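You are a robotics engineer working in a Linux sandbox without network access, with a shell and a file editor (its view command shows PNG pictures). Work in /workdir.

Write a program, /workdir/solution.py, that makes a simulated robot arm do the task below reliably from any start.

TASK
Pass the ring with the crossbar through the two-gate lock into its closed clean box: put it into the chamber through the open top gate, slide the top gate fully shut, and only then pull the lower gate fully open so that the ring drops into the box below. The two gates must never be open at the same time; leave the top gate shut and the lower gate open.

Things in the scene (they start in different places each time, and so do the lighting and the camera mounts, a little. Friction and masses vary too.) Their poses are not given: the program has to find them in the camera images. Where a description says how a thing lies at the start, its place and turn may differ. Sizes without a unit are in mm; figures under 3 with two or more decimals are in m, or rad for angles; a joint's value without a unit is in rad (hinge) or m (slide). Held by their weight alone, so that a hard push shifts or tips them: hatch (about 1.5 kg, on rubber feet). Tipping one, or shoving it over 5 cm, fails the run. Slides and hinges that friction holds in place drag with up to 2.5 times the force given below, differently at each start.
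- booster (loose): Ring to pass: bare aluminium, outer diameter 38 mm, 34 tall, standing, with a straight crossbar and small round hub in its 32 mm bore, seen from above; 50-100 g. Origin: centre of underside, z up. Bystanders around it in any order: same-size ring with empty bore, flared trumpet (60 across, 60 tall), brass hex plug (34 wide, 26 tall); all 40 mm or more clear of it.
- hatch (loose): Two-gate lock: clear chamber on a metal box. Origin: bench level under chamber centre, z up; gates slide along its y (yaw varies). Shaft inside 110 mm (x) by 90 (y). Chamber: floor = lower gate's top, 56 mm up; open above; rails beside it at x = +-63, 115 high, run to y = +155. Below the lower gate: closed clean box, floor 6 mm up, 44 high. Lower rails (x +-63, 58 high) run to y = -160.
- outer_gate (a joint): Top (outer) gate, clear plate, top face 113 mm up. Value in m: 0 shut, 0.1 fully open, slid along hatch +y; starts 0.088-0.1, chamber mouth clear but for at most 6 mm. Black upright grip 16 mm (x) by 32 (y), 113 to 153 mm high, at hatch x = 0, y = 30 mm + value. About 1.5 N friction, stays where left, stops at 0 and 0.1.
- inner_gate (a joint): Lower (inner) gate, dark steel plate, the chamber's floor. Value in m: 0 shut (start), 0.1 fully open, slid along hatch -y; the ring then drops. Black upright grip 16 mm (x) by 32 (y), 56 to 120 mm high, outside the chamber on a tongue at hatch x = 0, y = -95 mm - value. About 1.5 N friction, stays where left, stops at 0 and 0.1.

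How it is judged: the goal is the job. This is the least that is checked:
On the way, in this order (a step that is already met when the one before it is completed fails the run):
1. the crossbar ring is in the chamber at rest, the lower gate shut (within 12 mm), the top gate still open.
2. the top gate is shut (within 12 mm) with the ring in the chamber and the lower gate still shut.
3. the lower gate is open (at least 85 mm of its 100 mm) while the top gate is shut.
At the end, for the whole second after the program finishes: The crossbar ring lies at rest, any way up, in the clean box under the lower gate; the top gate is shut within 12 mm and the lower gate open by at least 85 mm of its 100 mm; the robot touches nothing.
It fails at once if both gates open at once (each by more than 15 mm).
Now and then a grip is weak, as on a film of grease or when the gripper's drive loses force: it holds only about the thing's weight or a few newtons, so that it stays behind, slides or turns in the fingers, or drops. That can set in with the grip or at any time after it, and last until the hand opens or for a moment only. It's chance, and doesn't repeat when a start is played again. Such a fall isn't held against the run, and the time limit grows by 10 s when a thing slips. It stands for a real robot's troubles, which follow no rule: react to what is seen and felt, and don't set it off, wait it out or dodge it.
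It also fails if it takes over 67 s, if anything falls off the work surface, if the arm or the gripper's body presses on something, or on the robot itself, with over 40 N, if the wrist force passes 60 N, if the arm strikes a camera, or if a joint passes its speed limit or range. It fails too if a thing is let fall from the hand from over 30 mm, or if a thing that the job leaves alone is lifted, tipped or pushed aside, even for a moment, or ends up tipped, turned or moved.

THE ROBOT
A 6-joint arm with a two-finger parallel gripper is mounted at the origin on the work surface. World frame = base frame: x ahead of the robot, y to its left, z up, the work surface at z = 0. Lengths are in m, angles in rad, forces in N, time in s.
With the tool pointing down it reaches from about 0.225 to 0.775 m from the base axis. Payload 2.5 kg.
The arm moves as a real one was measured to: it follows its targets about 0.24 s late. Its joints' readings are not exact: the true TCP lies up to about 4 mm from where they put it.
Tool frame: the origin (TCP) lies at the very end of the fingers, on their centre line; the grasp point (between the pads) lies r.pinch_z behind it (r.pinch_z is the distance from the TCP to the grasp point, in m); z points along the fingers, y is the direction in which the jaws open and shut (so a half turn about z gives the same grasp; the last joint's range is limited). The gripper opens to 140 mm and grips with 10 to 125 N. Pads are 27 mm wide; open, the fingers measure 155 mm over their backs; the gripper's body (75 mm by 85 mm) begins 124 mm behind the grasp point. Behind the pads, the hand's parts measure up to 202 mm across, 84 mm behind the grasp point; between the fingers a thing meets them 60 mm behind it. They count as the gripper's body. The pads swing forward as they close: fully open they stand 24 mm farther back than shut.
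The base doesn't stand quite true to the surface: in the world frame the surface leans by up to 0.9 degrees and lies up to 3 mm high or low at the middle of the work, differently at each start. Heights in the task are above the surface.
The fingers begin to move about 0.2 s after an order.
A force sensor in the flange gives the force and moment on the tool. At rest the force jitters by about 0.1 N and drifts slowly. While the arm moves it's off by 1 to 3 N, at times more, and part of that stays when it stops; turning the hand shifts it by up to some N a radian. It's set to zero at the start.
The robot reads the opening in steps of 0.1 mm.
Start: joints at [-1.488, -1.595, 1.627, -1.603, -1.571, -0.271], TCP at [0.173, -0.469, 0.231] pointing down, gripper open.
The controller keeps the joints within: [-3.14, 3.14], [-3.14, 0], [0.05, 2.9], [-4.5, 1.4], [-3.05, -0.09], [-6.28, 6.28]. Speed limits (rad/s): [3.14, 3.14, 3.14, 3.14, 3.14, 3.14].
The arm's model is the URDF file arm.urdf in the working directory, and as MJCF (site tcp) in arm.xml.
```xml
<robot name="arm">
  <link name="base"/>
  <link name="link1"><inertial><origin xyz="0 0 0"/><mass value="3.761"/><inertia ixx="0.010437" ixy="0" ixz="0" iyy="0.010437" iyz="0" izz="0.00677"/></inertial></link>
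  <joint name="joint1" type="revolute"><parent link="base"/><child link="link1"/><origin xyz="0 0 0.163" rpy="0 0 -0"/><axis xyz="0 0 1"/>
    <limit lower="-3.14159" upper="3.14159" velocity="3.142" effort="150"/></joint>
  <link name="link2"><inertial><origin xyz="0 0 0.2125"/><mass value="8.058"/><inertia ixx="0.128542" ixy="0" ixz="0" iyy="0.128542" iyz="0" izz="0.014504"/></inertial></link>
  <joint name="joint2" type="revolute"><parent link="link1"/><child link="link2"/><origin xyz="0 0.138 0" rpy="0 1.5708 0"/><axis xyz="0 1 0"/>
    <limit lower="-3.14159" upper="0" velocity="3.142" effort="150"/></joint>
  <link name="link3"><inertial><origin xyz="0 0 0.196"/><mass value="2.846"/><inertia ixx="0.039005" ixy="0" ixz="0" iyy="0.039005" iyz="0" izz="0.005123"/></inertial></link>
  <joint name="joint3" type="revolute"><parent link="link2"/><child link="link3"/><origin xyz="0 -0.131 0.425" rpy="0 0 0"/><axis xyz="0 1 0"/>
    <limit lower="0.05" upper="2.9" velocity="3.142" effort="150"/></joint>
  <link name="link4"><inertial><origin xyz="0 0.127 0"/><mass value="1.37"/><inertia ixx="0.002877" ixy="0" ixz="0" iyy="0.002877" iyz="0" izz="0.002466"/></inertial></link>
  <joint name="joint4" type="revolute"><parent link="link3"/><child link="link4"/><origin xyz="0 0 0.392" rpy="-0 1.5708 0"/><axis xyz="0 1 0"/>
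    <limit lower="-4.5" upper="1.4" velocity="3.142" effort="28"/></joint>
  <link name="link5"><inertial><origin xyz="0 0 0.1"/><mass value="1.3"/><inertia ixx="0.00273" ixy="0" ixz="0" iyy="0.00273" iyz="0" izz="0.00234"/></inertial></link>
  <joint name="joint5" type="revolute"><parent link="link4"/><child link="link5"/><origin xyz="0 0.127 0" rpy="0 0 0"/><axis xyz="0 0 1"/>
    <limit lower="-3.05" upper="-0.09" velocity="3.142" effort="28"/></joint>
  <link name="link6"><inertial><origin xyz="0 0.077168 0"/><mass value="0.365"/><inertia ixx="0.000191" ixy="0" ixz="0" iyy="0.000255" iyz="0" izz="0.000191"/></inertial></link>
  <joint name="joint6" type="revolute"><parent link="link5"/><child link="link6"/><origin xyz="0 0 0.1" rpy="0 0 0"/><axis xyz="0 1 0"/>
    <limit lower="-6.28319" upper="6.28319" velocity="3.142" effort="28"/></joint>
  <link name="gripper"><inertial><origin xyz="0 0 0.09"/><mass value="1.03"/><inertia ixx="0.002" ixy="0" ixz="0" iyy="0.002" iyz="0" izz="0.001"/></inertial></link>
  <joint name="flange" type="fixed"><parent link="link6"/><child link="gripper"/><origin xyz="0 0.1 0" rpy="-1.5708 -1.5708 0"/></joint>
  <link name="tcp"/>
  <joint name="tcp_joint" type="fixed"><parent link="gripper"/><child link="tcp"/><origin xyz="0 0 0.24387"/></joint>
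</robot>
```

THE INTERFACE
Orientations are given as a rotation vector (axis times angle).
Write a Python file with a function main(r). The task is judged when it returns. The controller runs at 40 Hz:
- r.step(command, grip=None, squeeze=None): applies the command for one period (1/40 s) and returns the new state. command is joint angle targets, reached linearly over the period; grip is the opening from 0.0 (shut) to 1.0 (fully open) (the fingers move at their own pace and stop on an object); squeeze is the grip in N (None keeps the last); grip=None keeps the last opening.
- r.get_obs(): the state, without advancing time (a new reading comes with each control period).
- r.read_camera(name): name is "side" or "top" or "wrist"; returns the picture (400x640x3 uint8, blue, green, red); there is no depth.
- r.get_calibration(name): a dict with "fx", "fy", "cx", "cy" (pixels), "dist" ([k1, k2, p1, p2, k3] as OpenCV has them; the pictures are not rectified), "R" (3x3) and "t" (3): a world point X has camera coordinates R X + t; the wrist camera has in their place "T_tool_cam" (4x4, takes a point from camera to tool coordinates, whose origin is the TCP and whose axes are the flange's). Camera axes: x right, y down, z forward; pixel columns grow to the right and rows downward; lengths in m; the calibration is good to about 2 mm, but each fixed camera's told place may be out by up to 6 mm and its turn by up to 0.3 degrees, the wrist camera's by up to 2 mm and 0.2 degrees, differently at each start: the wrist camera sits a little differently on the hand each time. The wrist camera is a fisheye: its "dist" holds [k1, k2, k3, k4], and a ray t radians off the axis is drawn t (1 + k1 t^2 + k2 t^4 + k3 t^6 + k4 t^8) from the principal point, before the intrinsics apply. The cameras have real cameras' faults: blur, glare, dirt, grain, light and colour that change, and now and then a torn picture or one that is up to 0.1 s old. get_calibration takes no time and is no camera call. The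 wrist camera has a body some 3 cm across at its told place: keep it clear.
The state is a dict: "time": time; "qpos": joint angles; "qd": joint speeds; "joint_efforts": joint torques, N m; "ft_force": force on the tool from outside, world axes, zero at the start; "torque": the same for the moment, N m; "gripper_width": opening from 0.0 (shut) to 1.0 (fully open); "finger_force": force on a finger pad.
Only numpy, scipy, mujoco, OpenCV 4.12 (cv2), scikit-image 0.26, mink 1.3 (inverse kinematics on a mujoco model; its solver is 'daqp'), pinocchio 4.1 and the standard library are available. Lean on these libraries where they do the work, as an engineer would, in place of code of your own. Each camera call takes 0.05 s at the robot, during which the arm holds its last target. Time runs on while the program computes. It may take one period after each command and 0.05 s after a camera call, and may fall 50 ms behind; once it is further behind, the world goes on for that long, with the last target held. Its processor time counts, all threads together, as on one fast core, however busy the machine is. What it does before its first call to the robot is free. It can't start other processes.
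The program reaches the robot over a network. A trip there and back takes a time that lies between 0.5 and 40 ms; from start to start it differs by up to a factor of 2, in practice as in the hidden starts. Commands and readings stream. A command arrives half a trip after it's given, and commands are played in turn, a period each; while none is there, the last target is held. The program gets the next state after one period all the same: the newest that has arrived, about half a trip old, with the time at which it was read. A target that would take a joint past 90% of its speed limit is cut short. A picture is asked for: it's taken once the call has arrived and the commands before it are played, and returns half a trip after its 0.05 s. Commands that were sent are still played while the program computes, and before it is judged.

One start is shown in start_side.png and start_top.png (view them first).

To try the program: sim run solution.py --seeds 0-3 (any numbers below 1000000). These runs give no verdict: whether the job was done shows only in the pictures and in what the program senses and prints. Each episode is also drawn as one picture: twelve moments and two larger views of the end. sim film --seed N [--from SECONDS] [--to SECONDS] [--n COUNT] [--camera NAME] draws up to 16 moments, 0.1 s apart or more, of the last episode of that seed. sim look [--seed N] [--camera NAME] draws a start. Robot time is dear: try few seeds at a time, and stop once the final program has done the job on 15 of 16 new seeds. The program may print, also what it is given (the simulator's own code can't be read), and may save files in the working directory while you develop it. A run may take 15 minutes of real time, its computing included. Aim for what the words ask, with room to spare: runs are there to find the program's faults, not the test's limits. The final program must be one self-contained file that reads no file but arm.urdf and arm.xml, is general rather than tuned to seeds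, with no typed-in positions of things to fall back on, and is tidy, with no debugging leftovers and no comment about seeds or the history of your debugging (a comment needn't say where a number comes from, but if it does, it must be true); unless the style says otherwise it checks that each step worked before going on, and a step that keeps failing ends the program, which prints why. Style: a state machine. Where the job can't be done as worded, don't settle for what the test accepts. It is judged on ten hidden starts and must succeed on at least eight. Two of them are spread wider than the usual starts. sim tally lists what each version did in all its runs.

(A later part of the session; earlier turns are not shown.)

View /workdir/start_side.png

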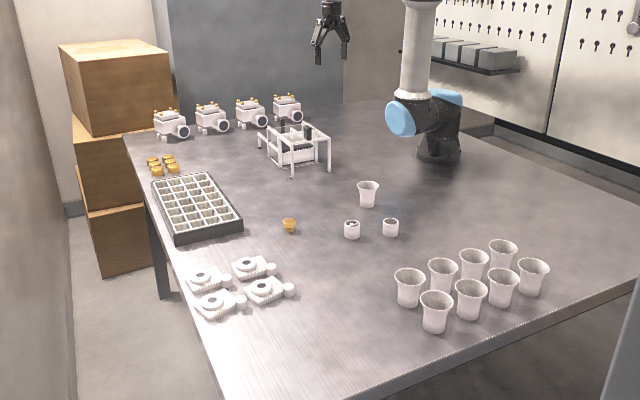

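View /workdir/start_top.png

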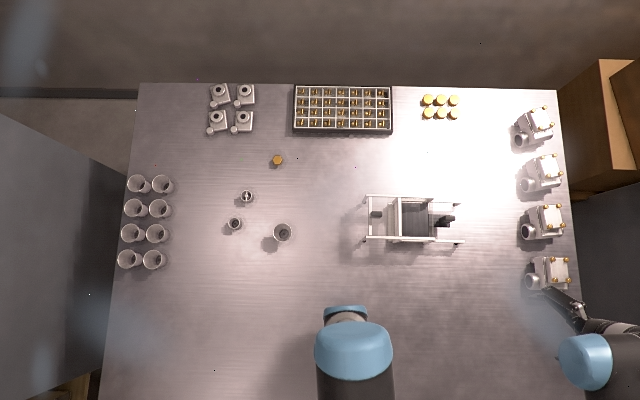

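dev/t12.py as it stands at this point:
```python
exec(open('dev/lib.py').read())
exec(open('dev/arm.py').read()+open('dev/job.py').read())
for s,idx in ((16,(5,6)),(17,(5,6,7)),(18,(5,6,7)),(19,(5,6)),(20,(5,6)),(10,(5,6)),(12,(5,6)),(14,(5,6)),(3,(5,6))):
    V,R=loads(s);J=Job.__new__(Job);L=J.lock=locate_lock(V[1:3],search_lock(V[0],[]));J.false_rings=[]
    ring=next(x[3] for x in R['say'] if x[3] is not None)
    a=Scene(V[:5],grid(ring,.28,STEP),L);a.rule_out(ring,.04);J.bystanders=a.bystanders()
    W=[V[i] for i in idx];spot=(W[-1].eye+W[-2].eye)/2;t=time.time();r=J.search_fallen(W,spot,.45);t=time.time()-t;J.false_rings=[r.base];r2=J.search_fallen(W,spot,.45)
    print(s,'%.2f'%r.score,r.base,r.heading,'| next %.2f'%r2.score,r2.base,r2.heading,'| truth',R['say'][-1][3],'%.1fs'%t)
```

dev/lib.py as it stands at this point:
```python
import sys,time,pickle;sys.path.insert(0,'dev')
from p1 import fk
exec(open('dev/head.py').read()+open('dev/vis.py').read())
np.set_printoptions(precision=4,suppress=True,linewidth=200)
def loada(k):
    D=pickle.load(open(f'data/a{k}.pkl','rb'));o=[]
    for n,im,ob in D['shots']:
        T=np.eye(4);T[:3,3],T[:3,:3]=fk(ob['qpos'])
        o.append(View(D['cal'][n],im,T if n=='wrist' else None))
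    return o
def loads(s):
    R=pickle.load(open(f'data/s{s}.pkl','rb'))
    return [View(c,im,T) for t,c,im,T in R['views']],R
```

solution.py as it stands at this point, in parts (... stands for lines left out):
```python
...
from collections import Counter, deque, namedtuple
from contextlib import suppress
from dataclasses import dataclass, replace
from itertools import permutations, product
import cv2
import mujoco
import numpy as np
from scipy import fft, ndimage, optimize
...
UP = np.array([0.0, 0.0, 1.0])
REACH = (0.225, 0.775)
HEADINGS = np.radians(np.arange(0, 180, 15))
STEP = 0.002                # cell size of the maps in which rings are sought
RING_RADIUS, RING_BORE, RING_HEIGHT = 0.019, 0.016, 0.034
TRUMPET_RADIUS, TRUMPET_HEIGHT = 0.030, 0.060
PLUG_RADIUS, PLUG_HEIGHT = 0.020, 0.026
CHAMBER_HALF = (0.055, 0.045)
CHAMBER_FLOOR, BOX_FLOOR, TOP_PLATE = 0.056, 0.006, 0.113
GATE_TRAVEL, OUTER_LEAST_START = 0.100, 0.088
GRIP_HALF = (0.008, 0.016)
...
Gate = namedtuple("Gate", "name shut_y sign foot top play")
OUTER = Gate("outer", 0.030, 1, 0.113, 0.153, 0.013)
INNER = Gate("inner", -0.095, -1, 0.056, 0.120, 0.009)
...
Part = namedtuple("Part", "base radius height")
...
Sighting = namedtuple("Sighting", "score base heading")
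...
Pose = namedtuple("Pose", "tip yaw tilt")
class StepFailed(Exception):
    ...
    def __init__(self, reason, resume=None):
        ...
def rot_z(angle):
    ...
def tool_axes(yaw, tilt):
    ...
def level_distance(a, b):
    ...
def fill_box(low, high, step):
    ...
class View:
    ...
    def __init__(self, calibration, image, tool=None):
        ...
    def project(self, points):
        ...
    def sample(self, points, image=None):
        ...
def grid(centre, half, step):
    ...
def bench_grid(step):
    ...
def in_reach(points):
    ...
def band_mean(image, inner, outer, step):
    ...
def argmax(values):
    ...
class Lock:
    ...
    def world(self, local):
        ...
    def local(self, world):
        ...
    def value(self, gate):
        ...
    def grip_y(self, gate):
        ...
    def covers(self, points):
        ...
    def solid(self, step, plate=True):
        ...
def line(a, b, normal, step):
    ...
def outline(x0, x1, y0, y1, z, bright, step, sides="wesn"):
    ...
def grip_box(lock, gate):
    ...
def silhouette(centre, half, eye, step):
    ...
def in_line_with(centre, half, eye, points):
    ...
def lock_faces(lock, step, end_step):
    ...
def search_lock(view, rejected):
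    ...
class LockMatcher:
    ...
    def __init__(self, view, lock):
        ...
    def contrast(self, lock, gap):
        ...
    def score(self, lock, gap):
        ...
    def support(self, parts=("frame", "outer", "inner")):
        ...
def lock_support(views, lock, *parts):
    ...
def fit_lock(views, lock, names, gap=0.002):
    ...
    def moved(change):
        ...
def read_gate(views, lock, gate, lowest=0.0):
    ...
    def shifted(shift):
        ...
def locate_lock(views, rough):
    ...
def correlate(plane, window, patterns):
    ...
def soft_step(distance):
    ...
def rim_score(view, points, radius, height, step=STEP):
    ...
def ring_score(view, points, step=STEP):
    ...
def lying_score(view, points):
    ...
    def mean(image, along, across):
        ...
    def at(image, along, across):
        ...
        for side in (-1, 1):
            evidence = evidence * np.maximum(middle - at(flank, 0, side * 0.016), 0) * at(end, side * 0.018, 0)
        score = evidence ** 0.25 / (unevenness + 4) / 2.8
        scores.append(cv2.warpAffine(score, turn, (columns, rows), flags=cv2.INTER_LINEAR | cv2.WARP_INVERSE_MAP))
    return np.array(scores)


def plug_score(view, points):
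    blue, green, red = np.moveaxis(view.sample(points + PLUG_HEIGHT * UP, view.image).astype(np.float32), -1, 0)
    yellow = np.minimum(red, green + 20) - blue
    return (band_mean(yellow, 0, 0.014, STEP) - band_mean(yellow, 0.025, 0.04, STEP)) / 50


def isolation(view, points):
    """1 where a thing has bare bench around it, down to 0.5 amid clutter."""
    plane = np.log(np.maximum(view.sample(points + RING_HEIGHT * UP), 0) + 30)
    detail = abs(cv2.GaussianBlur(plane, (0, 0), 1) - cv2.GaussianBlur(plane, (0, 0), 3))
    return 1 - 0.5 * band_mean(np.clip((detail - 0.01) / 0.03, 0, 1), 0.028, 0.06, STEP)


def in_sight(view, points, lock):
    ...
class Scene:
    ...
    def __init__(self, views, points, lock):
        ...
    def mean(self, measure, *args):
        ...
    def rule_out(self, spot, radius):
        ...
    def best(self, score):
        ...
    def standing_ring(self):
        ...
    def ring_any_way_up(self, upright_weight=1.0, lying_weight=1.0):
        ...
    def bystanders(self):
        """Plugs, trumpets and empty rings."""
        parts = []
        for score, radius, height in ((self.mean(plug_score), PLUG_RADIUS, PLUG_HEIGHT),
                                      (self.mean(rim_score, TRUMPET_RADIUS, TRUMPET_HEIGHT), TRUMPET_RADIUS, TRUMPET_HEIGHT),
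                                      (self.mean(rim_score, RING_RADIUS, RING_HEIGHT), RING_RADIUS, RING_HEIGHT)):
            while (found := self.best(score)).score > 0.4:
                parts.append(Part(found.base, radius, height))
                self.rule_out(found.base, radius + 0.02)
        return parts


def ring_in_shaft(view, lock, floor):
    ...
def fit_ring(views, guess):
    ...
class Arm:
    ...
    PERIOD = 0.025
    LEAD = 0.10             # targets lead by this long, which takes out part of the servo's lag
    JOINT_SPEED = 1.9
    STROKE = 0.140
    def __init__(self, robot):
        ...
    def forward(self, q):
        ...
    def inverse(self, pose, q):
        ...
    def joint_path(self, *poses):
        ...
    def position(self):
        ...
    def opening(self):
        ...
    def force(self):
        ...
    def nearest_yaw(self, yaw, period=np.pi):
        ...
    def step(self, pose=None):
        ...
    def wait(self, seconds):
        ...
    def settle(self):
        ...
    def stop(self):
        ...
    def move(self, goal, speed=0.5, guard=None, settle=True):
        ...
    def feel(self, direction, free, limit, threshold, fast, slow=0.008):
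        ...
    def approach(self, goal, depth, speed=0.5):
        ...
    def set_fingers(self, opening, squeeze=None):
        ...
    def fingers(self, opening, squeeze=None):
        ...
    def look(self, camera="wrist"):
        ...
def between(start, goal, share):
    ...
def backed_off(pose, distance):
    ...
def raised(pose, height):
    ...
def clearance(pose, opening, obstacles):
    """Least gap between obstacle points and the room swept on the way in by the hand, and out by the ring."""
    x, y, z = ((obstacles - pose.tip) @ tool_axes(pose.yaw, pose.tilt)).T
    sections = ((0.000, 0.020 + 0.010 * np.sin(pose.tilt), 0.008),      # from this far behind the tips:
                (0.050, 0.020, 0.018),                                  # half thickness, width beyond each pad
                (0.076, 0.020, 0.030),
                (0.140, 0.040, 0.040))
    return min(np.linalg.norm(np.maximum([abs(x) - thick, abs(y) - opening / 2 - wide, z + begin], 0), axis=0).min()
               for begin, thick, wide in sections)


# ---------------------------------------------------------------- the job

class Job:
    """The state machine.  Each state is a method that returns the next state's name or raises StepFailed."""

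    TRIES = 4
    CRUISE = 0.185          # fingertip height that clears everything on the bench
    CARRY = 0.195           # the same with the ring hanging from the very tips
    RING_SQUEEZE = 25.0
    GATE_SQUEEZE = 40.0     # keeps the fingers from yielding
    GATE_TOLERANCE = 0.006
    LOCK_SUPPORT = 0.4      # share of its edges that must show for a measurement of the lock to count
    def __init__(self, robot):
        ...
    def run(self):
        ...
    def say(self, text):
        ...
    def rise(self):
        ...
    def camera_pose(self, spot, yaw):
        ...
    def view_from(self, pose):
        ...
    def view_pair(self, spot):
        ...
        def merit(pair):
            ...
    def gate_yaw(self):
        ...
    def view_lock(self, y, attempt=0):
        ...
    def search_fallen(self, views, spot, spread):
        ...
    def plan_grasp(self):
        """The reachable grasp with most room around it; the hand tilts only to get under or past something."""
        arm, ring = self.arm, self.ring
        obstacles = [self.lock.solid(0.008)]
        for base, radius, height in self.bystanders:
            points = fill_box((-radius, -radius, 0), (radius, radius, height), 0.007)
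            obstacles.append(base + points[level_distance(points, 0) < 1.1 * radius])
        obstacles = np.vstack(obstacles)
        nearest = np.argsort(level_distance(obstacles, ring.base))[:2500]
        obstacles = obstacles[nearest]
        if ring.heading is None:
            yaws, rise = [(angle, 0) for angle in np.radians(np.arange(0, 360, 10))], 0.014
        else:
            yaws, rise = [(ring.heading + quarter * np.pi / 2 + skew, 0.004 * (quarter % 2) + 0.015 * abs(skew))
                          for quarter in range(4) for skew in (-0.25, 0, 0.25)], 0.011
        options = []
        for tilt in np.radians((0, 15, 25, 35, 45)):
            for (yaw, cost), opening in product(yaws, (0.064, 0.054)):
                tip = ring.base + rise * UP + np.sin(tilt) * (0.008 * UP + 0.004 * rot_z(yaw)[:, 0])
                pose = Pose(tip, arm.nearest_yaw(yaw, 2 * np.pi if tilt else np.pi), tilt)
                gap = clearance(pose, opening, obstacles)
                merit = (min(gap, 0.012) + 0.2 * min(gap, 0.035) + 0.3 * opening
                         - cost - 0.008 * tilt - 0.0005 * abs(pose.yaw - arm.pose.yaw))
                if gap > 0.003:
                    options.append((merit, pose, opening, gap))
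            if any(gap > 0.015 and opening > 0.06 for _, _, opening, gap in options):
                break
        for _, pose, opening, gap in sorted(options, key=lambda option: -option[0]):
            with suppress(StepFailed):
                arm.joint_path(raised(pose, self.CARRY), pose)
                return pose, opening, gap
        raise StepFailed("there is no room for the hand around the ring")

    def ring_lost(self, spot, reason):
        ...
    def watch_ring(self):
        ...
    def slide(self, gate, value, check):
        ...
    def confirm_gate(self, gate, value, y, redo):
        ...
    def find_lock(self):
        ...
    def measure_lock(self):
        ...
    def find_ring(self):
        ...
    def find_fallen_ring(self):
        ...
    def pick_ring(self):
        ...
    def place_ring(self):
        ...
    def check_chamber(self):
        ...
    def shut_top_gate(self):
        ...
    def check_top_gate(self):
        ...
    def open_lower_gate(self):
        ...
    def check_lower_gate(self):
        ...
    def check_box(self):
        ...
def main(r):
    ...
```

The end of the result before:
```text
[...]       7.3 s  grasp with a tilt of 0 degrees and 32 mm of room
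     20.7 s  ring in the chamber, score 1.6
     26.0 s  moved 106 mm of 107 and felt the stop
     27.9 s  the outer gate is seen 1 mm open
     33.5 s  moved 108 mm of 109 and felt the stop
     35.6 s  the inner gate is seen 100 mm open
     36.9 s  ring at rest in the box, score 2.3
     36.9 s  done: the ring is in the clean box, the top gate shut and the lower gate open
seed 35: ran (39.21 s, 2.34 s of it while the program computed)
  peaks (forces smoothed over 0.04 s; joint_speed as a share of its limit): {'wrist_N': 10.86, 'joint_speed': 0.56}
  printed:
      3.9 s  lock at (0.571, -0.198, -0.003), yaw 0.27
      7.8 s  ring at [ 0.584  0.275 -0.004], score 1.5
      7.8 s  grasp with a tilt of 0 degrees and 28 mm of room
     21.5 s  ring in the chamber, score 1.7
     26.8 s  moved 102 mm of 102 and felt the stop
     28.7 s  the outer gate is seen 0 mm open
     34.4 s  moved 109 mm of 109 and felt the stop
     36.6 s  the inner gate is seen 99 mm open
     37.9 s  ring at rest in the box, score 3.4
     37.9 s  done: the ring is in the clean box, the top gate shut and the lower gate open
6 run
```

```bash
cd /workdir; cat > dev/t14.py <<'E'
import numpy as np,time
exec(open('solution.py').read())
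class R:
    def get_calibration(s,n): return {}
    def get_obs(s): return dict(qpos=np.array([-1.488,-1.595,1.627,-1.603,-1.571,-.271]),ft_force=np.zeros(3),time=0)
J=Job(R());a=J.arm;J.lock=Lock(.53,-.02,0,0.)
p=Pose(np.array([.45,.15,.185]),.2,0.);a.q=a.joint_path(p)[-1];a.pose=p
for y in np.arange(.09,.211,.015):
    row=[]
    for x in np.arange(0,.131,.015):
        J.ring=Sighting(1,J.lock.world((-x,y,0)),None)
        try: g,o,gap=J.plan_grasp();row.append('%2d/%-3d'%(np.degrees(g.tilt)+.5,gap*1e3))
        except StepFailed: row.append('  --  ')
    print('%.3f'%y,*row)
E
python dev/t14.py; awk 'length>120' solution.py; wc -l solution.py; python -m pyflakes solution.py 2>&1 | head
```

```text
0.090   --     --     --     --     --     --   45/8    0/17   0/32 
0.105   --     --     --     --     --     --   25/9    0/17   0/32 
0.120 45/3   45/3     --     --     --     --   45/11   0/17   0/32 
0.135 45/13  45/5     --     --     --     --   35/3    0/17   0/32 
0.150 45/16  45/8     --     --     --     --     --    0/17   0/32 
0.165 25/14  25/8   35/3     --     --     --    0/5    0/19   0/33 
0.180 15/19  15/15  25/12  15/5    0/3    0/6    0/13   0/25   0/36 
0.195  0/15   0/15   0/15   0/15   0/18   0/20   0/26   0/34   0/39 
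0.210  0/30   0/30   0/30   0/30   0/32   0/35   0/36   0/40   0/41 
        boxes.append(((-0.059, self.outer + (-0.050 if plate else 0.040), 0.105), (0.059, self.outer + 0.050, TOP_PLATE)))
                                      (self.mean(rim_score, TRUMPET_RADIUS, TRUMPET_HEIGHT), TRUMPET_RADIUS, TRUMPET_HEIGHT),
            return merit_a + merit_b + 2 * min(baseline, 0.16) - 0.3 * (baseline + level_distance(a.tip, self.arm.pose.tip))
1068 solution.py
```

```bash
cd /workdir; python - <<'E'
exec(open('dev/ed.py').read())
s=open('dev/job.py').read()
s=between(s,"        obstacles = np.vstack(obstacles)\n","        for _, pose, opening, gap in sorted",'''        obstacles = np.vstack(obstacles)
        obstacles = obstacles[np.argsort(level_distance(obstacles, ring.base))[:2500]]
        if ring.heading is None:
            rise, yaws = 0.014, [(angle, 0) for angle in np.radians(np.arange(0, 360, 7.5))]
        else:       # best square across the ring, next best on its ends
            rise, yaws = 0.011, [(ring.heading + quarter * np.pi / 2 + skew, 0.004 * (quarter % 2) + 0.015 * abs(skew))
                                 for quarter in range(4) for skew in (-0.25, 0, 0.25)]
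        options = []
        for tilt in np.radians((0, 15, 25, 35, 45, 55)):
            # Where room is short, the ring may be taken less deep between the pads, or off their middle.
            shifts = (0, -0.007, 0.007) if tilt == 0 else (0, -0.007)
            for (yaw, cost), opening, shift in product(yaws, (0.064, 0.052), shifts):
                ahead = 0.004 * np.sin(tilt) + shift
                tip = ring.base + (rise + 0.008 * np.sin(tilt)) * UP + ahead * rot_z(yaw)[:, 0]
                pose = Pose(tip, arm.nearest_yaw(yaw, 2 * np.pi if tilt else np.pi), tilt)
                gap = clearance(pose, opening, obstacles)
                merit = (min(gap, 0.012) + 0.2 * min(gap, 0.035) + 0.3 * opening - cost - 0.5 * abs(shift)
                         - 0.008 * tilt - 0.0005 * abs(pose.yaw - arm.pose.yaw))
                if gap > 0.002:
                    options.append((merit, pose, opening, gap))
            if any(gap > 0.015 and opening > 0.06 for _, _, opening, gap in options):
                break
''')
s=sub(s,"LOCK_SUPPORT = 0.4 ","LOCK_SUPPORT = 0.5 ")
s=sub(s,'''            return merit_a + merit_b + 2 * min(baseline, 0.16) - 0.3 * (baseline + level_distance(a.tip, self.arm.pose.tip))
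''','''            journey = level_distance(self.arm.pose.tip, a.tip) + baseline
            return merit_a + merit_b + 2 * min(baseline, 0.16) - 0.3 * journey
''')
open('dev/job.py','w').write(s)
s=open('dev/vis.py').read()
s=sub(s,"> 0.03\n    shape","> 0.08\n    shape")
s=sub(s,'''        boxes.append(((-0.059, self.outer + (-0.050 if plate else 0.040), 0.105), (0.059, self.outer + 0.050, TOP_PLATE)))
''','''        front = -0.050 if plate else 0.040
        boxes.append(((-0.059, self.outer + front, 0.105), (0.059, self.outer + 0.050, TOP_PLATE)))
''')
s=between(s,"        for score, radius, height in ((self.mean(plug","            while (found",'''        for measure, radius, height in ((plug_score, PLUG_RADIUS, PLUG_HEIGHT),
                                        (rim_score, TRUMPET_RADIUS, TRUMPET_HEIGHT),
                                        (rim_score, RING_RADIUS, RING_HEIGHT)):
            score = self.mean(measure, radius, height)
''')
s=between(s,"def plug_score","def isolation",'''def plug_score(view, points, radius, height):
    """How much each grid point looks like the foot of a brass part."""
    blue, green, red = np.moveaxis(view.sample(points + height * UP, view.image).astype(np.float32), -1, 0)
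    yellow = np.minimum(red, green + 20) - blue
    return (band_mean(yellow, 0, 0.7 * radius, STEP) - band_mean(yellow, 1.25 * radius, 2 * radius, STEP)) / 50


''')
open('dev/vis.py','w').write(s)
E
cat dev/head.py dev/vis.py dev/arm.py dev/job.py > solution.py; time python dev/t14.py; wc -l dev/{head,vis,arm,job}.py; cat dev/head.py dev/vis.py
```

```text
0.090 55/7   55/2     --     --     --   55/5    0/9    0/17   0/32 
0.105 55/5   45/2     --     --     --   35/5    0/9    0/17   0/32 
0.120 55/13  45/6   45/2     --     --   35/4   15/12   0/17   0/32 
0.135 55/11  45/10    --     --     --   55/2    0/9    0/17   0/32 
0.150 35/10  35/8     --     --     --     --    0/9    0/17   0/32 
0.165 25/14  25/9   35/9   35/2     --   55/2    0/12   0/18   0/33 
0.180 15/19  15/13  15/11  15/12   0/10   0/13   0/13   0/25   0/35 
0.195  0/15   0/15   0/15   0/16   0/18   0/20   0/26   0/35   0/37 
0.210  0/30   0/30   0/30   0/31   0/33   0/35   0/35   0/36   0/39 
   75 dev/head.py
  470 dev/vis.py
  187 dev/arm.py
  342 dev/job.py
 1074 total
"""Pass the crossbar ring through the two-gate lock.

The top camera finds things roughly and the wrist camera measures them.  A state
machine then sets the ring in the chamber, shuts the top gate and opens the lower
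one, checking each step by feel and by sight.  Units: m, rad, N, s.
"""
from collections import Counter, deque, namedtuple
from contextlib import suppress
from dataclasses import dataclass, replace
from itertools import permutations, product

import cv2
import mujoco
import numpy as np
from scipy import fft, ndimage, optimize

cv2.setNumThreads(1)

UP = np.array([0.0, 0.0, 1.0])
REACH = (0.225, 0.775)
HEADINGS = np.radians(np.arange(0, 180, 15))
STEP = 0.002                # cell size of the maps in which rings are sought

RING_RADIUS, RING_BORE, RING_HEIGHT = 0.019, 0.016, 0.034
TRUMPET_RADIUS, TRUMPET_HEIGHT = 0.030, 0.060
PLUG_RADIUS, PLUG_HEIGHT = 0.020, 0.026

CHAMBER_HALF = (0.055, 0.045)
CHAMBER_FLOOR, BOX_FLOOR, TOP_PLATE = 0.056, 0.006, 0.113
GATE_TRAVEL, OUTER_LEAST_START = 0.100, 0.088
GRIP_HALF = (0.008, 0.016)

# A gate's grip is centred on lock y = shut_y + sign * value and spans z = foot..top.
# The fingers straddle it with `play` on either side.
Gate = namedtuple("Gate", "name shut_y sign foot top play")
OUTER = Gate("outer", 0.030, 1, 0.113, 0.153, 0.013)
INNER = Gate("inner", -0.095, -1, 0.056, 0.120, 0.009)

# A bystander, as an upright cylinder on the point `base`.
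Part = namedtuple("Part", "base radius height")

# The ring on the point `base`, standing (heading None) or on its side.  Scores from 1 up are believed.
Sighting = namedtuple("Sighting", "score base heading")

# A hand pose: fingertip point, heading of the tool's x axis, and the fingers' forward tilt from straight down.
Pose = namedtuple("Pose", "tip yaw tilt")


class StepFailed(Exception):
    """A step went wrong; the machine goes on at the state named `resume`, or repeats the step."""

    def __init__(self, reason, resume=None):
        super().__init__(reason)
        self.resume = resume


def rot_z(angle):
    c, s = np.cos(angle), np.sin(angle)
    return np.array([[c, -s, 0], [s, c, 0], [0, 0, 1]])


def tool_axes(yaw, tilt):
    c, s = np.cos(tilt), np.sin(tilt)
    return rot_z(yaw) @ np.array([[c, 0, s], [0, -1, 0], [s, 0, -c]])


def level_distance(a, b):
    return np.linalg.norm((a - b)[..., :2], axis=-1)


def fill_box(low, high, step):
    axes = [np.linspace(a, b, int((b - a) / step) + 2) for a, b in zip(low, high)]
    return np.stack(np.meshgrid(*axes), -1).reshape(-1, 3)


# ---------------------------------------------------------------- pictures

class View:
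    """A picture and the pose of the camera that took it."""

    def __init__(self, calibration, image, tool=None):
        self.cal = calibration
        self.image = image
        self.grey = cv2.cvtColor(image, cv2.COLOR_BGR2GRAY).astype(np.float32)
        self.smooth = cv2.GaussianBlur(self.grey, (0, 0), 0.7)
        self.tool = tool
        self.on_wrist = tool is not None
        if self.on_wrist:
            pose = tool @ calibration["T_tool_cam"]
            self.axes, self.eye = pose[:3, :3], pose[:3, 3]
        else:
            self.axes = np.transpose(calibration["R"])
            self.eye = -self.axes @ calibration["t"]

    def project(self, points):
        """Pixel columns and rows of world points of any array shape."""
        cal, k = self.cal, [float(v) for v in self.cal["dist"]]
        x, y, z = np.moveaxis(((points - self.eye) @ self.axes).astype(np.float32), -1, 0)
        if self.on_wrist:
            off = np.hypot(x, y) + 1e-9
            t = np.arctan2(off, z)
            s = t * t
            gain = t * (1 + s * (k[0] + s * (k[1] + s * (k[2] + s * k[3])))) / off
            u, v = x * gain, y * gain
        else:
            x, y = x / z, y / z
            s = x * x + y * y
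            gain = 1 + s * (k[0] + s * (k[1] + s * k[4]))
            u = x * gain + 2 * k[2] * x * y + k[3] * (s + 2 * x * x)
            v = y * gain + 2 * k[3] * x * y + k[2] * (s + 2 * y * y)
        return (u * cal["fx"] + cal["cx"]).astype(np.float32), (v * cal["fy"] + cal["cy"]).astype(np.float32)

    def sample(self, points, image=None):
        """The picture's values at a 2-D array of world points."""
        image = self.grey if image is None else image
        return cv2.remap(image, *self.project(points), cv2.INTER_CUBIC, borderMode=cv2.BORDER_REPLICATE)


def grid(centre, half, step):
    """A level grid of world points; x runs along its first axis and y along its second."""
    nx, ny = np.round(np.broadcast_to(half, 2) / step).astype(int)
    x, y = np.meshgrid(np.arange(-nx, nx + 1) * step, np.arange(-ny, ny + 1) * step, indexing="ij")
    return np.stack([x, y, 0 * x], -1) + centre


def bench_grid(step):
    """A grid over the bench ahead of the robot."""
    return grid((REACH[1] / 2 + 0.1, 0, 0), (REACH[1] / 2 + 0.06, REACH[1]), step)


def in_reach(points):
    radius = level_distance(points, 0)
    return (radius > REACH[0]) & (radius < REACH[1] + 0.01)


def band_mean(image, inner, outer, step):
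    """The mean of a map over a round band about each cell."""
    r = level_distance(grid(0, outer, step), 0)
    window = ((r >= inner) & (r <= outer)).astype(np.float32)
    return cv2.filter2D(image, -1, window / window.sum())


def argmax(values):
    return np.unravel_index(np.argmax(values), values.shape)


# ---------------------------------------------------------------- the lock

@dataclass(frozen=True)
class Lock:
    x: float
    y: float
    z: float
    yaw: float
    outer: float = (OUTER_LEAST_START + GATE_TRAVEL) / 2
    inner: float = 0.0

    def world(self, local):
        return np.asarray(local) @ rot_z(self.yaw).T + (self.x, self.y, self.z)

    def local(self, world):
        return (np.asarray(world) - (self.x, self.y, self.z)) @ rot_z(self.yaw)

    def value(self, gate):
        return getattr(self, gate.name)

    def grip_y(self, gate):
        return gate.shut_y + gate.sign * self.value(gate)

    def covers(self, points):
        """Whether world points lie over the lock's chamber."""
        return np.all(abs(self.local(points)[..., :2]) < (0.067, 0.060), axis=-1)

    def solid(self, step, plate=True):
        """World points that fill the lock's parts, with or without the top gate's clear plate."""
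        boxes = [((-0.067, -0.050, 0), (0.067, 0.070, 0.058)), ((-0.067, -0.050, 0.058), (0.067, 0.050, 0.113)),
                 ((-0.020, -0.114 - self.inner, 0.050), (0.020, -0.050, 0.056))]
        for x in (-0.067, 0.059):
            boxes += [((x, -0.050, 0.103), (x + 0.008, 0.155, 0.115)), ((x, 0.145, 0), (x + 0.008, 0.155, 0.115)),
                      ((x, -0.160, 0.046), (x + 0.008, 0, 0.058)), ((x, -0.155, 0), (x + 0.008, -0.145, 0.058))]
        front = -0.050 if plate else 0.040
        boxes.append(((-0.059, self.outer + front, 0.105), (0.059, self.outer + 0.050, TOP_PLATE)))
        boxes += [(centre - half, centre + half) for centre, half in (grip_box(self, gate) for gate in (OUTER, INNER))]
        return self.world(np.vstack([fill_box(low, high, step) for low, high in boxes]))


def line(a, b, normal, step):
    """Rows of (point, normal) along an edge; the normal points to its brighter side."""
    a, b = np.array(a, float), np.array(b, float)
    count = max(1, round(np.linalg.norm(b - a) / step))
    points = a + np.outer((np.arange(count) + 0.5) / count, b - a)
    return np.hstack([points, np.tile(normal, (count, 1))])


def outline(x0, x1, y0, y1, z, bright, step, sides="wesn"):
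    """Edges of a level face that is brighter (+1) or darker (-1) than what is around it."""
    edges = {"w": ((x0, y0, z), (x0, y1, z), (bright, 0, 0)), "e": ((x1, y0, z), (x1, y1, z), (-bright, 0, 0)),
             "s": ((x0, y0, z), (x1, y0, z), (0, bright, 0)), "n": ((x0, y1, z), (x1, y1, z), (0, -bright, 0))}
    return np.vstack([line(*edges[side], step) for side in sides])


def grip_box(lock, gate):
    """Centre and half sizes of a gate's grip in the lock's frame."""
    return (np.array([0, lock.grip_y(gate), (gate.foot + gate.top) / 2]),
            np.array([*GRIP_HALF, (gate.top - gate.foot) / 2]))


def silhouette(centre, half, eye, step):
    """Outline of a black box as seen from the eye point, less its foot, as its sides may mirror the light."""
    eye, unit, edges = eye - centre, np.eye(3), []
    for i, j, k in ((0, 1, 2), (1, 2, 0), (2, 0, 1)):
        for a, b in ((1, 1), (1, -1), (-1, 1), (-1, -1)):
            if (a * eye[i] > half[i]) != (b * eye[j] > half[j]):
                middle = (a * unit[i] + b * unit[j]) * half
                normal = np.cross(unit[k], (eye - middle) / np.linalg.norm(eye - middle))
                foreshortening = np.linalg.norm(normal)
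                normal *= np.sign(normal @ middle) / foreshortening
                ends = centre + middle - unit[k] * half, centre + middle + unit[k] * half
                edges.append(line(*ends, normal, step / foreshortening))
    edges = np.vstack(edges)
    return edges[edges[:, 2] > centre[2] - half[2] + 1e-4]


def in_line_with(centre, half, eye, points):
    """Whether the line from the eye through each point passes through a box."""
    rays = points - eye + 1e-9
    a, b = (centre - half - eye) / rays, (centre + half - eye) / rays
    return np.minimum(a, b).max(1) < np.maximum(a, b).min(1)


def lock_faces(lock, step, end_step):
    """Edges of the lock's level faces: the frame's, the top gate's and the lower gate's.

    The few short edges that fix the lock along its length are sampled at `end_step`.
    """
    frame = []
    for x in (-0.063, 0.063):
        sides = (x - 0.0035, x + 0.0035)
        frame += [outline(*sides, -0.049, 0.155, 0.115, 1, step, "we"),
                  outline(*sides, -0.049, 0.155, 0.115, 1, end_step, "n"),
                  outline(*sides, -0.159, -0.060, 0.058, 1, step, "we"),
                  outline(*sides, -0.159, -0.060, 0.058, 1, end_step, "s"),
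                  outline(*sides, -0.143, 0.143, 0.002, 1, 1.5 * end_step, "sn"),       # the black feet
                  line((0.055 * np.sign(x), -0.04, CHAMBER_FLOOR), (0.055 * np.sign(x), 0.04, CHAMBER_FLOOR),
                       (np.sign(x), 0, 0), step)]
    outer = [outline(-0.055, 0.055, y - 0.0045, y + 0.0045, TOP_PLATE, 1, step, "sn")
             for y in lock.outer + np.array([-0.0445, 0.0445])]
    tongue = (-0.020, 0.020, -0.114 - lock.inner, -0.058 - lock.inner, CHAMBER_FLOOR, -1)
    inner = [outline(*tongue, step / 2, "we"), outline(*tongue, end_step, "s")]
    if lock.inner > 0.025:      # the plate's shoulders have come out from under the chamber
        inner += [outline(x, x + 0.030, -0.049 - lock.inner, 0, CHAMBER_FLOOR, -1, 2 * end_step, "s")
                  for x in (-0.053, 0.023)]
    return np.vstack(frame), np.vstack(outer), np.vstack(inner)


def search_lock(view, rejected):
    """Rough pose of the lock as it starts: its edges, matched at every place and turn, about a dark plain floor."""
    step = 0.004
    points = bench_grid(step)
    allowed = in_reach(points)
    for lock in rejected:
        allowed &= level_distance(points, lock.world((0, 0, 0))) > 0.08
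    shape = [fft.next_fast_len(n + 20) for n in allowed.shape]
    edges = np.vstack(lock_faces(Lock(0, 0, 0, 0), step, step))
    levels = []
    for z in (0.114, 0.057):
        plane = np.log(np.maximum(view.sample(points + z * UP, view.smooth), 0) + 20)
        along_x, along_y = np.gradient(plane)
        slope = along_x + 1j * along_y
        slope /= abs(slope) + 0.03
        levels.append((fft.fft2(slope, shape), edges[abs(edges[:, 2] - z) < 0.01]))
    darkness = band_mean(plane, 0.06, 0.10, step) - band_mean(plane, 0, 0.035, step)
    floor = np.clip(darkness, 0, 0.2) - 0.2 * band_mean(abs(slope), 0, 0.035, step)
    best = (-np.inf, None)
    for yaw in np.radians(np.arange(-180, 180, 3)):
        spectrum = 0
        for picture, rows in levels:
            cells = np.round(rows[:, :3] @ rot_z(yaw).T / step).astype(int)
            template = np.zeros(shape, np.complex64)
            template[cells[:, 0], cells[:, 1]] = (rows[:, 3] + 1j * rows[:, 4]) * np.exp(1j * yaw)
            spectrum = spectrum + picture * fft.fft2(template).conj()
        match = fft.ifft2(spectrum).real[:allowed.shape[0], :allowed.shape[1]] / len(edges)
        score = (match + floor) * allowed
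        cell = argmax(score)
        if score[cell] > best[0]:
            best = (score[cell], Lock(*points[cell], yaw))
    return best[1]


class LockMatcher:
    """Scores poses near a given one by the contrast across the lock's edges in one view."""

    def __init__(self, view, lock):
        eye = lock.local(view.eye)
        parts = list(lock_faces(lock, 0.005, 0.001))
        grips = [grip_box(lock, gate) for gate in (OUTER, INNER)]
        for centre, half in grips:
            parts = [part[~in_line_with(centre, half + 0.002, eye, part[:, :3])] for part in parts]
        top, lower = (silhouette(centre, half, eye, 0.001) for centre, half in grips)
        tongue = np.array([0, -0.075 - lock.inner, CHAMBER_FLOOR]), np.array([0.022, 0.041, 0.002])
        parts[1] = np.vstack([parts[1], top])
        parts[2] = np.vstack([parts[2], lower[~in_line_with(*tongue, eye, lower[:, :3])]])
        self.view, self.lock = view, lock
        self.edges = np.vstack(parts)
        self.part = np.repeat(["frame", "outer", "inner"], [len(part) for part in parts])
        self.slide = np.stack([gate.sign * (self.part == gate.name) for gate in (OUTER, INNER)], 1)

    def contrast(self, lock, gap):
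        points = self.edges[:, :3].copy()
        points[:, 1] += self.slide @ (lock.outer - self.lock.outer, lock.inner - self.lock.inner)
        across = gap * self.edges[:, 3:]
        bright, dark = self.view.sample(lock.world([points + across, points - across]), self.view.smooth)
        return bright - dark

    def score(self, lock, gap):
        contrast = self.contrast(lock, gap)
        return np.sum(contrast / np.sqrt(abs(contrast) + 10)) / 500

    def support(self, parts=("frame", "outer", "inner")):
        """Share of the parts' edges that show in the picture, however faintly, less the share that show reversed."""
        shown = np.tanh(self.contrast(self.lock, 0.0025) / 7)
        return np.mean([shown[self.part == part].mean() for part in parts])


def lock_support(views, lock, *parts):
    return np.mean([LockMatcher(view, lock).support(*parts) for view in views])


def fit_lock(views, lock, names, gap=0.002):
    """Refines the named fields of a lock's pose; a wider gap across the edges catches larger errors."""
    matchers = [LockMatcher(view, lock) for view in views]
    start = np.array([getattr(lock, name) for name in names])
    scale = np.array([0.008 if name == "yaw" else 0.001 for name in names])

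    def moved(change):
        return replace(lock, **dict(zip(names, start + change * scale)))

    simplex = 1000 * gap * np.eye(len(names) + 1, len(names), -1)
    result = optimize.minimize(lambda change: -sum(m.score(moved(change), gap) for m in matchers),
                               simplex[0], method="Nelder-Mead",
                               options=dict(initial_simplex=simplex, xatol=0.2, fatol=0.01, maxfev=250))
    return moved(result.x)


def read_gate(views, lock, gate, lowest=0.0):
    """Finds a gate anywhere along its travel, favouring where it is expected, then the frame along the same line."""
    values = np.arange(lowest - 0.012, GATE_TRAVEL + 0.013, 0.003)
    support = np.array([lock_support(views, replace(lock, **{gate.name: value}), [gate.name]) for value in values])
    value = values[np.argmax(support + 0.15 * (abs(values - lock.value(gate)) < 0.01))]
    lock = replace(lock, **{gate.name: value})
    matchers = [LockMatcher(view, lock) for view in views]

    def shifted(shift):
        """The frame moved along the travel under a gate that stays where it was seen."""
        return replace(lock, **dict(zip("xyz", lock.world((0, gate.sign * shift, 0)))), **{gate.name: value - shift})

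    shifts = [s for s in np.arange(-0.015, 0.0151, 0.0015) if lowest - 0.003 < value - s < GATE_TRAVEL + 0.003]
    shift = max(shifts, key=lambda s: sum(m.score(shifted(s), 0.002) for m in matchers) - 15 * abs(s))
    return fit_lock(views, shifted(shift), ("x", "y", "yaw", gate.name))


def locate_lock(views, rough):
    """The lock as it starts, measured in two or more wrist views from a rough pose."""
    matchers = [LockMatcher(view, rough) for view in views]
    trials = [replace(rough, x=x, y=y) for x, y, _ in grid((rough.x, rough.y, 0), 0.018, 0.003).reshape(-1, 3)]
    lock = max(trials, key=lambda trial: sum(m.score(trial, 0.003) for m in matchers))
    lock = fit_lock(views, lock, ("x", "y", "z", "yaw"), gap=0.003)
    lock = read_gate(views, lock, OUTER, lowest=OUTER_LEAST_START)
    lock = fit_lock(views, lock, ("x", "y", "z", "yaw", "outer"))
    return replace(lock, outer=np.clip(lock.outer, OUTER_LEAST_START, GATE_TRAVEL))


# ---------------------------------------------------------------- the rings and their neighbours

def correlate(plane, window, patterns):
    """Normalised correlation of a picture with the best of some patterns, inside a window."""
    weight = (window / window.sum()).astype(np.float32)
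    plane = plane - plane.mean()
    variance = cv2.filter2D(plane * plane, -1, weight) - cv2.filter2D(plane, -1, weight) ** 2
    best = None
    for pattern in patterns:
        pattern = pattern - (pattern * weight).sum()
        kernel = pattern * weight / np.sqrt((pattern ** 2 * weight).sum())
        match = cv2.filter2D(plane, -1, kernel.astype(np.float32))
        best = match if best is None else np.maximum(best, match)
    return best / np.sqrt(np.maximum(variance, 0) + 16)


def soft_step(distance):
    return 0.5 + 0.5 * np.tanh(distance / 0.0012)


def rim_score(view, points, radius, height, step=STEP):
    """How much each grid point looks like the foot of a tube: a bright rim around a darker bore."""
    r = level_distance(grid(0, radius + 0.002, step), 0)
    window = soft_step(radius - r) * soft_step(r - radius + 0.009)
    return correlate(view.sample(points + height * UP), window, [soft_step(r - radius + 0.0035)])


def ring_score(view, points, step=STEP):
    """How much each grid point looks like the foot of the standing ring: a rim with a bright bar and hub."""
    patch = grid(0, RING_BORE, step)
    r = level_distance(patch, 0)
    bars = [np.maximum(soft_step(0.0058 - r), soft_step(0.0022 - abs(patch @ rot_z(angle)[0]))) for angle in HEADINGS]
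    bar = correlate(view.sample(points + RING_HEIGHT * UP), soft_step(0.0135 - r), bars)
    rim = rim_score(view, points, RING_RADIUS, RING_HEIGHT, step)
    return np.cbrt(np.maximum(rim, 0) * np.maximum(bar, 0) ** 2) / 0.48


def lying_score(view, points):
    """How much each grid point looks like the resting place of the ring on its side, for each heading.

    The ring shows as a band that is bright in the middle and darker on both flanks, is even along
    its axis, and stops short at both ends.
    """
    plane = view.sample(points + 0.028 * UP, view.smooth)
    rows, columns = plane.shape
    size = int(np.hypot(rows, columns))

    def mean(image, along, across):
        return cv2.blur(image, (round(across / STEP) | 1, round(along / STEP) | 1))

    def at(image, along, across):
        return np.roll(image, (-round(along / STEP), -round(across / STEP)), (0, 1))

    scores = []
    for heading in HEADINGS:
        turn = cv2.getRotationMatrix2D(((columns - 1) / 2, (rows - 1) / 2), -np.degrees(heading), 1)
        turn[:, 2] += ((size - columns) / 2, (size - rows) / 2)
        turned = cv2.warpAffine(plane, turn, (size, size), borderMode=cv2.BORDER_REPLICATE)
        profile = mean(turned, 0.021, STEP)
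        unevenness = np.sqrt(abs(mean(mean(turned ** 2, 0.021, STEP) - profile ** 2, STEP, 0.034)))
        middle, flank = mean(profile, STEP, 0.018), mean(profile, STEP, 0.006)
        end = mean(abs(at(turned, 0.004, 0) - at(turned, -0.004, 0)), STEP, 0.030)
        evidence = 1
        for side in (-1, 1):
            evidence = evidence * np.maximum(middle - at(flank, 0, side * 0.016), 0) * at(end, side * 0.018, 0)
        score = evidence ** 0.25 / (unevenness + 4) / 2.8
        scores.append(cv2.warpAffine(score, turn, (columns, rows), flags=cv2.INTER_LINEAR | cv2.WARP_INVERSE_MAP))
    return np.array(scores)


def plug_score(view, points, radius, height):
    """How much each grid point looks like the foot of a brass part."""
    blue, green, red = np.moveaxis(view.sample(points + height * UP, view.image).astype(np.float32), -1, 0)
    yellow = np.minimum(red, green + 20) - blue
    return (band_mean(yellow, 0, 0.7 * radius, STEP) - band_mean(yellow, 1.25 * radius, 2 * radius, STEP)) / 50


def isolation(view, points):
    """1 where a thing has bare bench around it, down to 0.5 amid clutter."""
    plane = np.log(np.maximum(view.sample(points + RING_HEIGHT * UP), 0) + 30)
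    detail = abs(cv2.GaussianBlur(plane, (0, 0), 1) - cv2.GaussianBlur(plane, (0, 0), 3))
    return 1 - 0.5 * band_mean(np.clip((detail - 0.01) / 0.03, 0, 1), 0.028, 0.06, STEP)


def in_sight(view, points, lock):
    """1 where a ring on a grid point would show in a view, near 0 where the lock or the open hand is in the way."""
    points = points + RING_HEIGHT * UP
    parts = lock.solid(0.004, plate=False)
    columns, rows = np.round(view.project(parts[parts[:, 2] > points[0, 0, 2] - 0.005])).astype(int)
    mask = np.zeros_like(view.grey)
    mask[np.clip(rows, 0, mask.shape[0] - 1), np.clip(columns, 0, mask.shape[1] - 1)] = 1
    hidden = view.sample(points, cv2.morphologyEx(mask, cv2.MORPH_CLOSE, np.ones((3, 3))))
    if view.on_wrist:
        eye, rays = view.cal["T_tool_cam"][:3, 3], (points - view.eye) @ view.tool[:3, :3]
        share = (0.014 - eye[0]) / np.minimum(rays[..., 0], -1e-6)
        side, back = abs(eye[1] + share * rays[..., 1]), -eye[2] - share * rays[..., 2]
        hidden[(side < 0.105) & (back > np.where(side > 0.055, 0.02, 0.10))] = 1
    return np.clip(1 - 3 * band_mean(hidden, 0, RING_RADIUS, STEP), 0.02, 1)


class Scene:
    """Score maps on a level grid, averaged over those of some views that have each place in sight."""

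    def __init__(self, views, points, lock):
        self.views, self.points = views, points
        self.weights = [in_sight(view, points, lock) for view in views]
        self.free = in_reach(points) & ~lock.covers(points)

    def mean(self, measure, *args):
        total = 0
        for view, weight in zip(self.views, self.weights):
            score = measure(view, self.points, *args)
            # The fixed camera's calibration may shift what it sees by a centimetre.
            total = total + weight * (score if view.on_wrist else ndimage.maximum_filter(score, 11, axes=(-2, -1)))
        return total / np.maximum(sum(self.weights), 0.6)

    def rule_out(self, spot, radius):
        self.free &= level_distance(self.points, spot) > radius

    def best(self, score):
        """The best free place in a map, or in a stack of maps with one for each heading."""
        cell = argmax(score * self.free)
        return Sighting(score[cell] * self.free[cell[-2:]], self.points[cell[-2:]],
                        HEADINGS[cell[0]] if score.ndim == 3 else None)

    def standing_ring(self):
        return self.best(self.mean(lambda view, points: ring_score(view, points) * isolation(view, points)))

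    def ring_any_way_up(self, upright_weight=1.0, lying_weight=1.0):
        """The ring standing, upside down or on its side."""
        upright = np.maximum(self.mean(ring_score), self.mean(rim_score, RING_RADIUS, RING_HEIGHT) / 0.58)
        return max(self.best(upright * upright_weight), self.best(self.mean(lying_score) * lying_weight),
                   key=lambda sighting: sighting.score)

    def bystanders(self):
        """Plugs, trumpets and empty rings."""
        parts = []
        for measure, radius, height in ((plug_score, PLUG_RADIUS, PLUG_HEIGHT),
                                        (rim_score, TRUMPET_RADIUS, TRUMPET_HEIGHT),
                                        (rim_score, RING_RADIUS, RING_HEIGHT)):
            score = self.mean(measure, radius, height)
            while (found := self.best(score)).score > 0.4:
                parts.append(Part(found.base, radius, height))
                self.rule_out(found.base, radius + 0.02)
        return parts


def ring_in_shaft(view, lock, floor):
    """The best sighting of the ring on a floor inside the lock.

    Bands of shadow can mimic the ring on its side, so that counts only where it is brighter than the floor.
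    """
    scene = Scene([view], grid(lock.world((0, 0, floor)), 0.1, STEP), lock)
    scene.weights = [1]
    scene.free = np.all(abs(lock.local(scene.points)[..., :2]) < np.subtract(CHAMBER_HALF, 0.014), axis=-1)
    plane = view.sample(scene.points + 0.03 * UP)
    brighter = band_mean(plane, 0, RING_RADIUS, STEP) - np.percentile(plane[scene.free], 30)
    return scene.ring_any_way_up(lying_weight=np.clip(brighter / 30, 0, 1.2))


def fit_ring(views, guess):
    """The standing ring near a guess, to a millimetre, with its height triangulated."""
    step, margin = 0.001, 22
    best = Sighting(-np.inf, guess, None)
    for rise in np.arange(-0.009, 0.0091, 0.003):
        points = grid(guess + rise * UP, 0.018 + margin * step, step)
        score = np.mean([ring_score(view, points, step) for view in views], 0)[margin:-margin, margin:-margin]
        cell = argmax(score)
        if score[cell] > best.score:
            best = Sighting(score[cell], points[margin:, margin:][cell], None)
    return best



real	0m10.520s
user	0m11.027s
sys	0m0.064s
```

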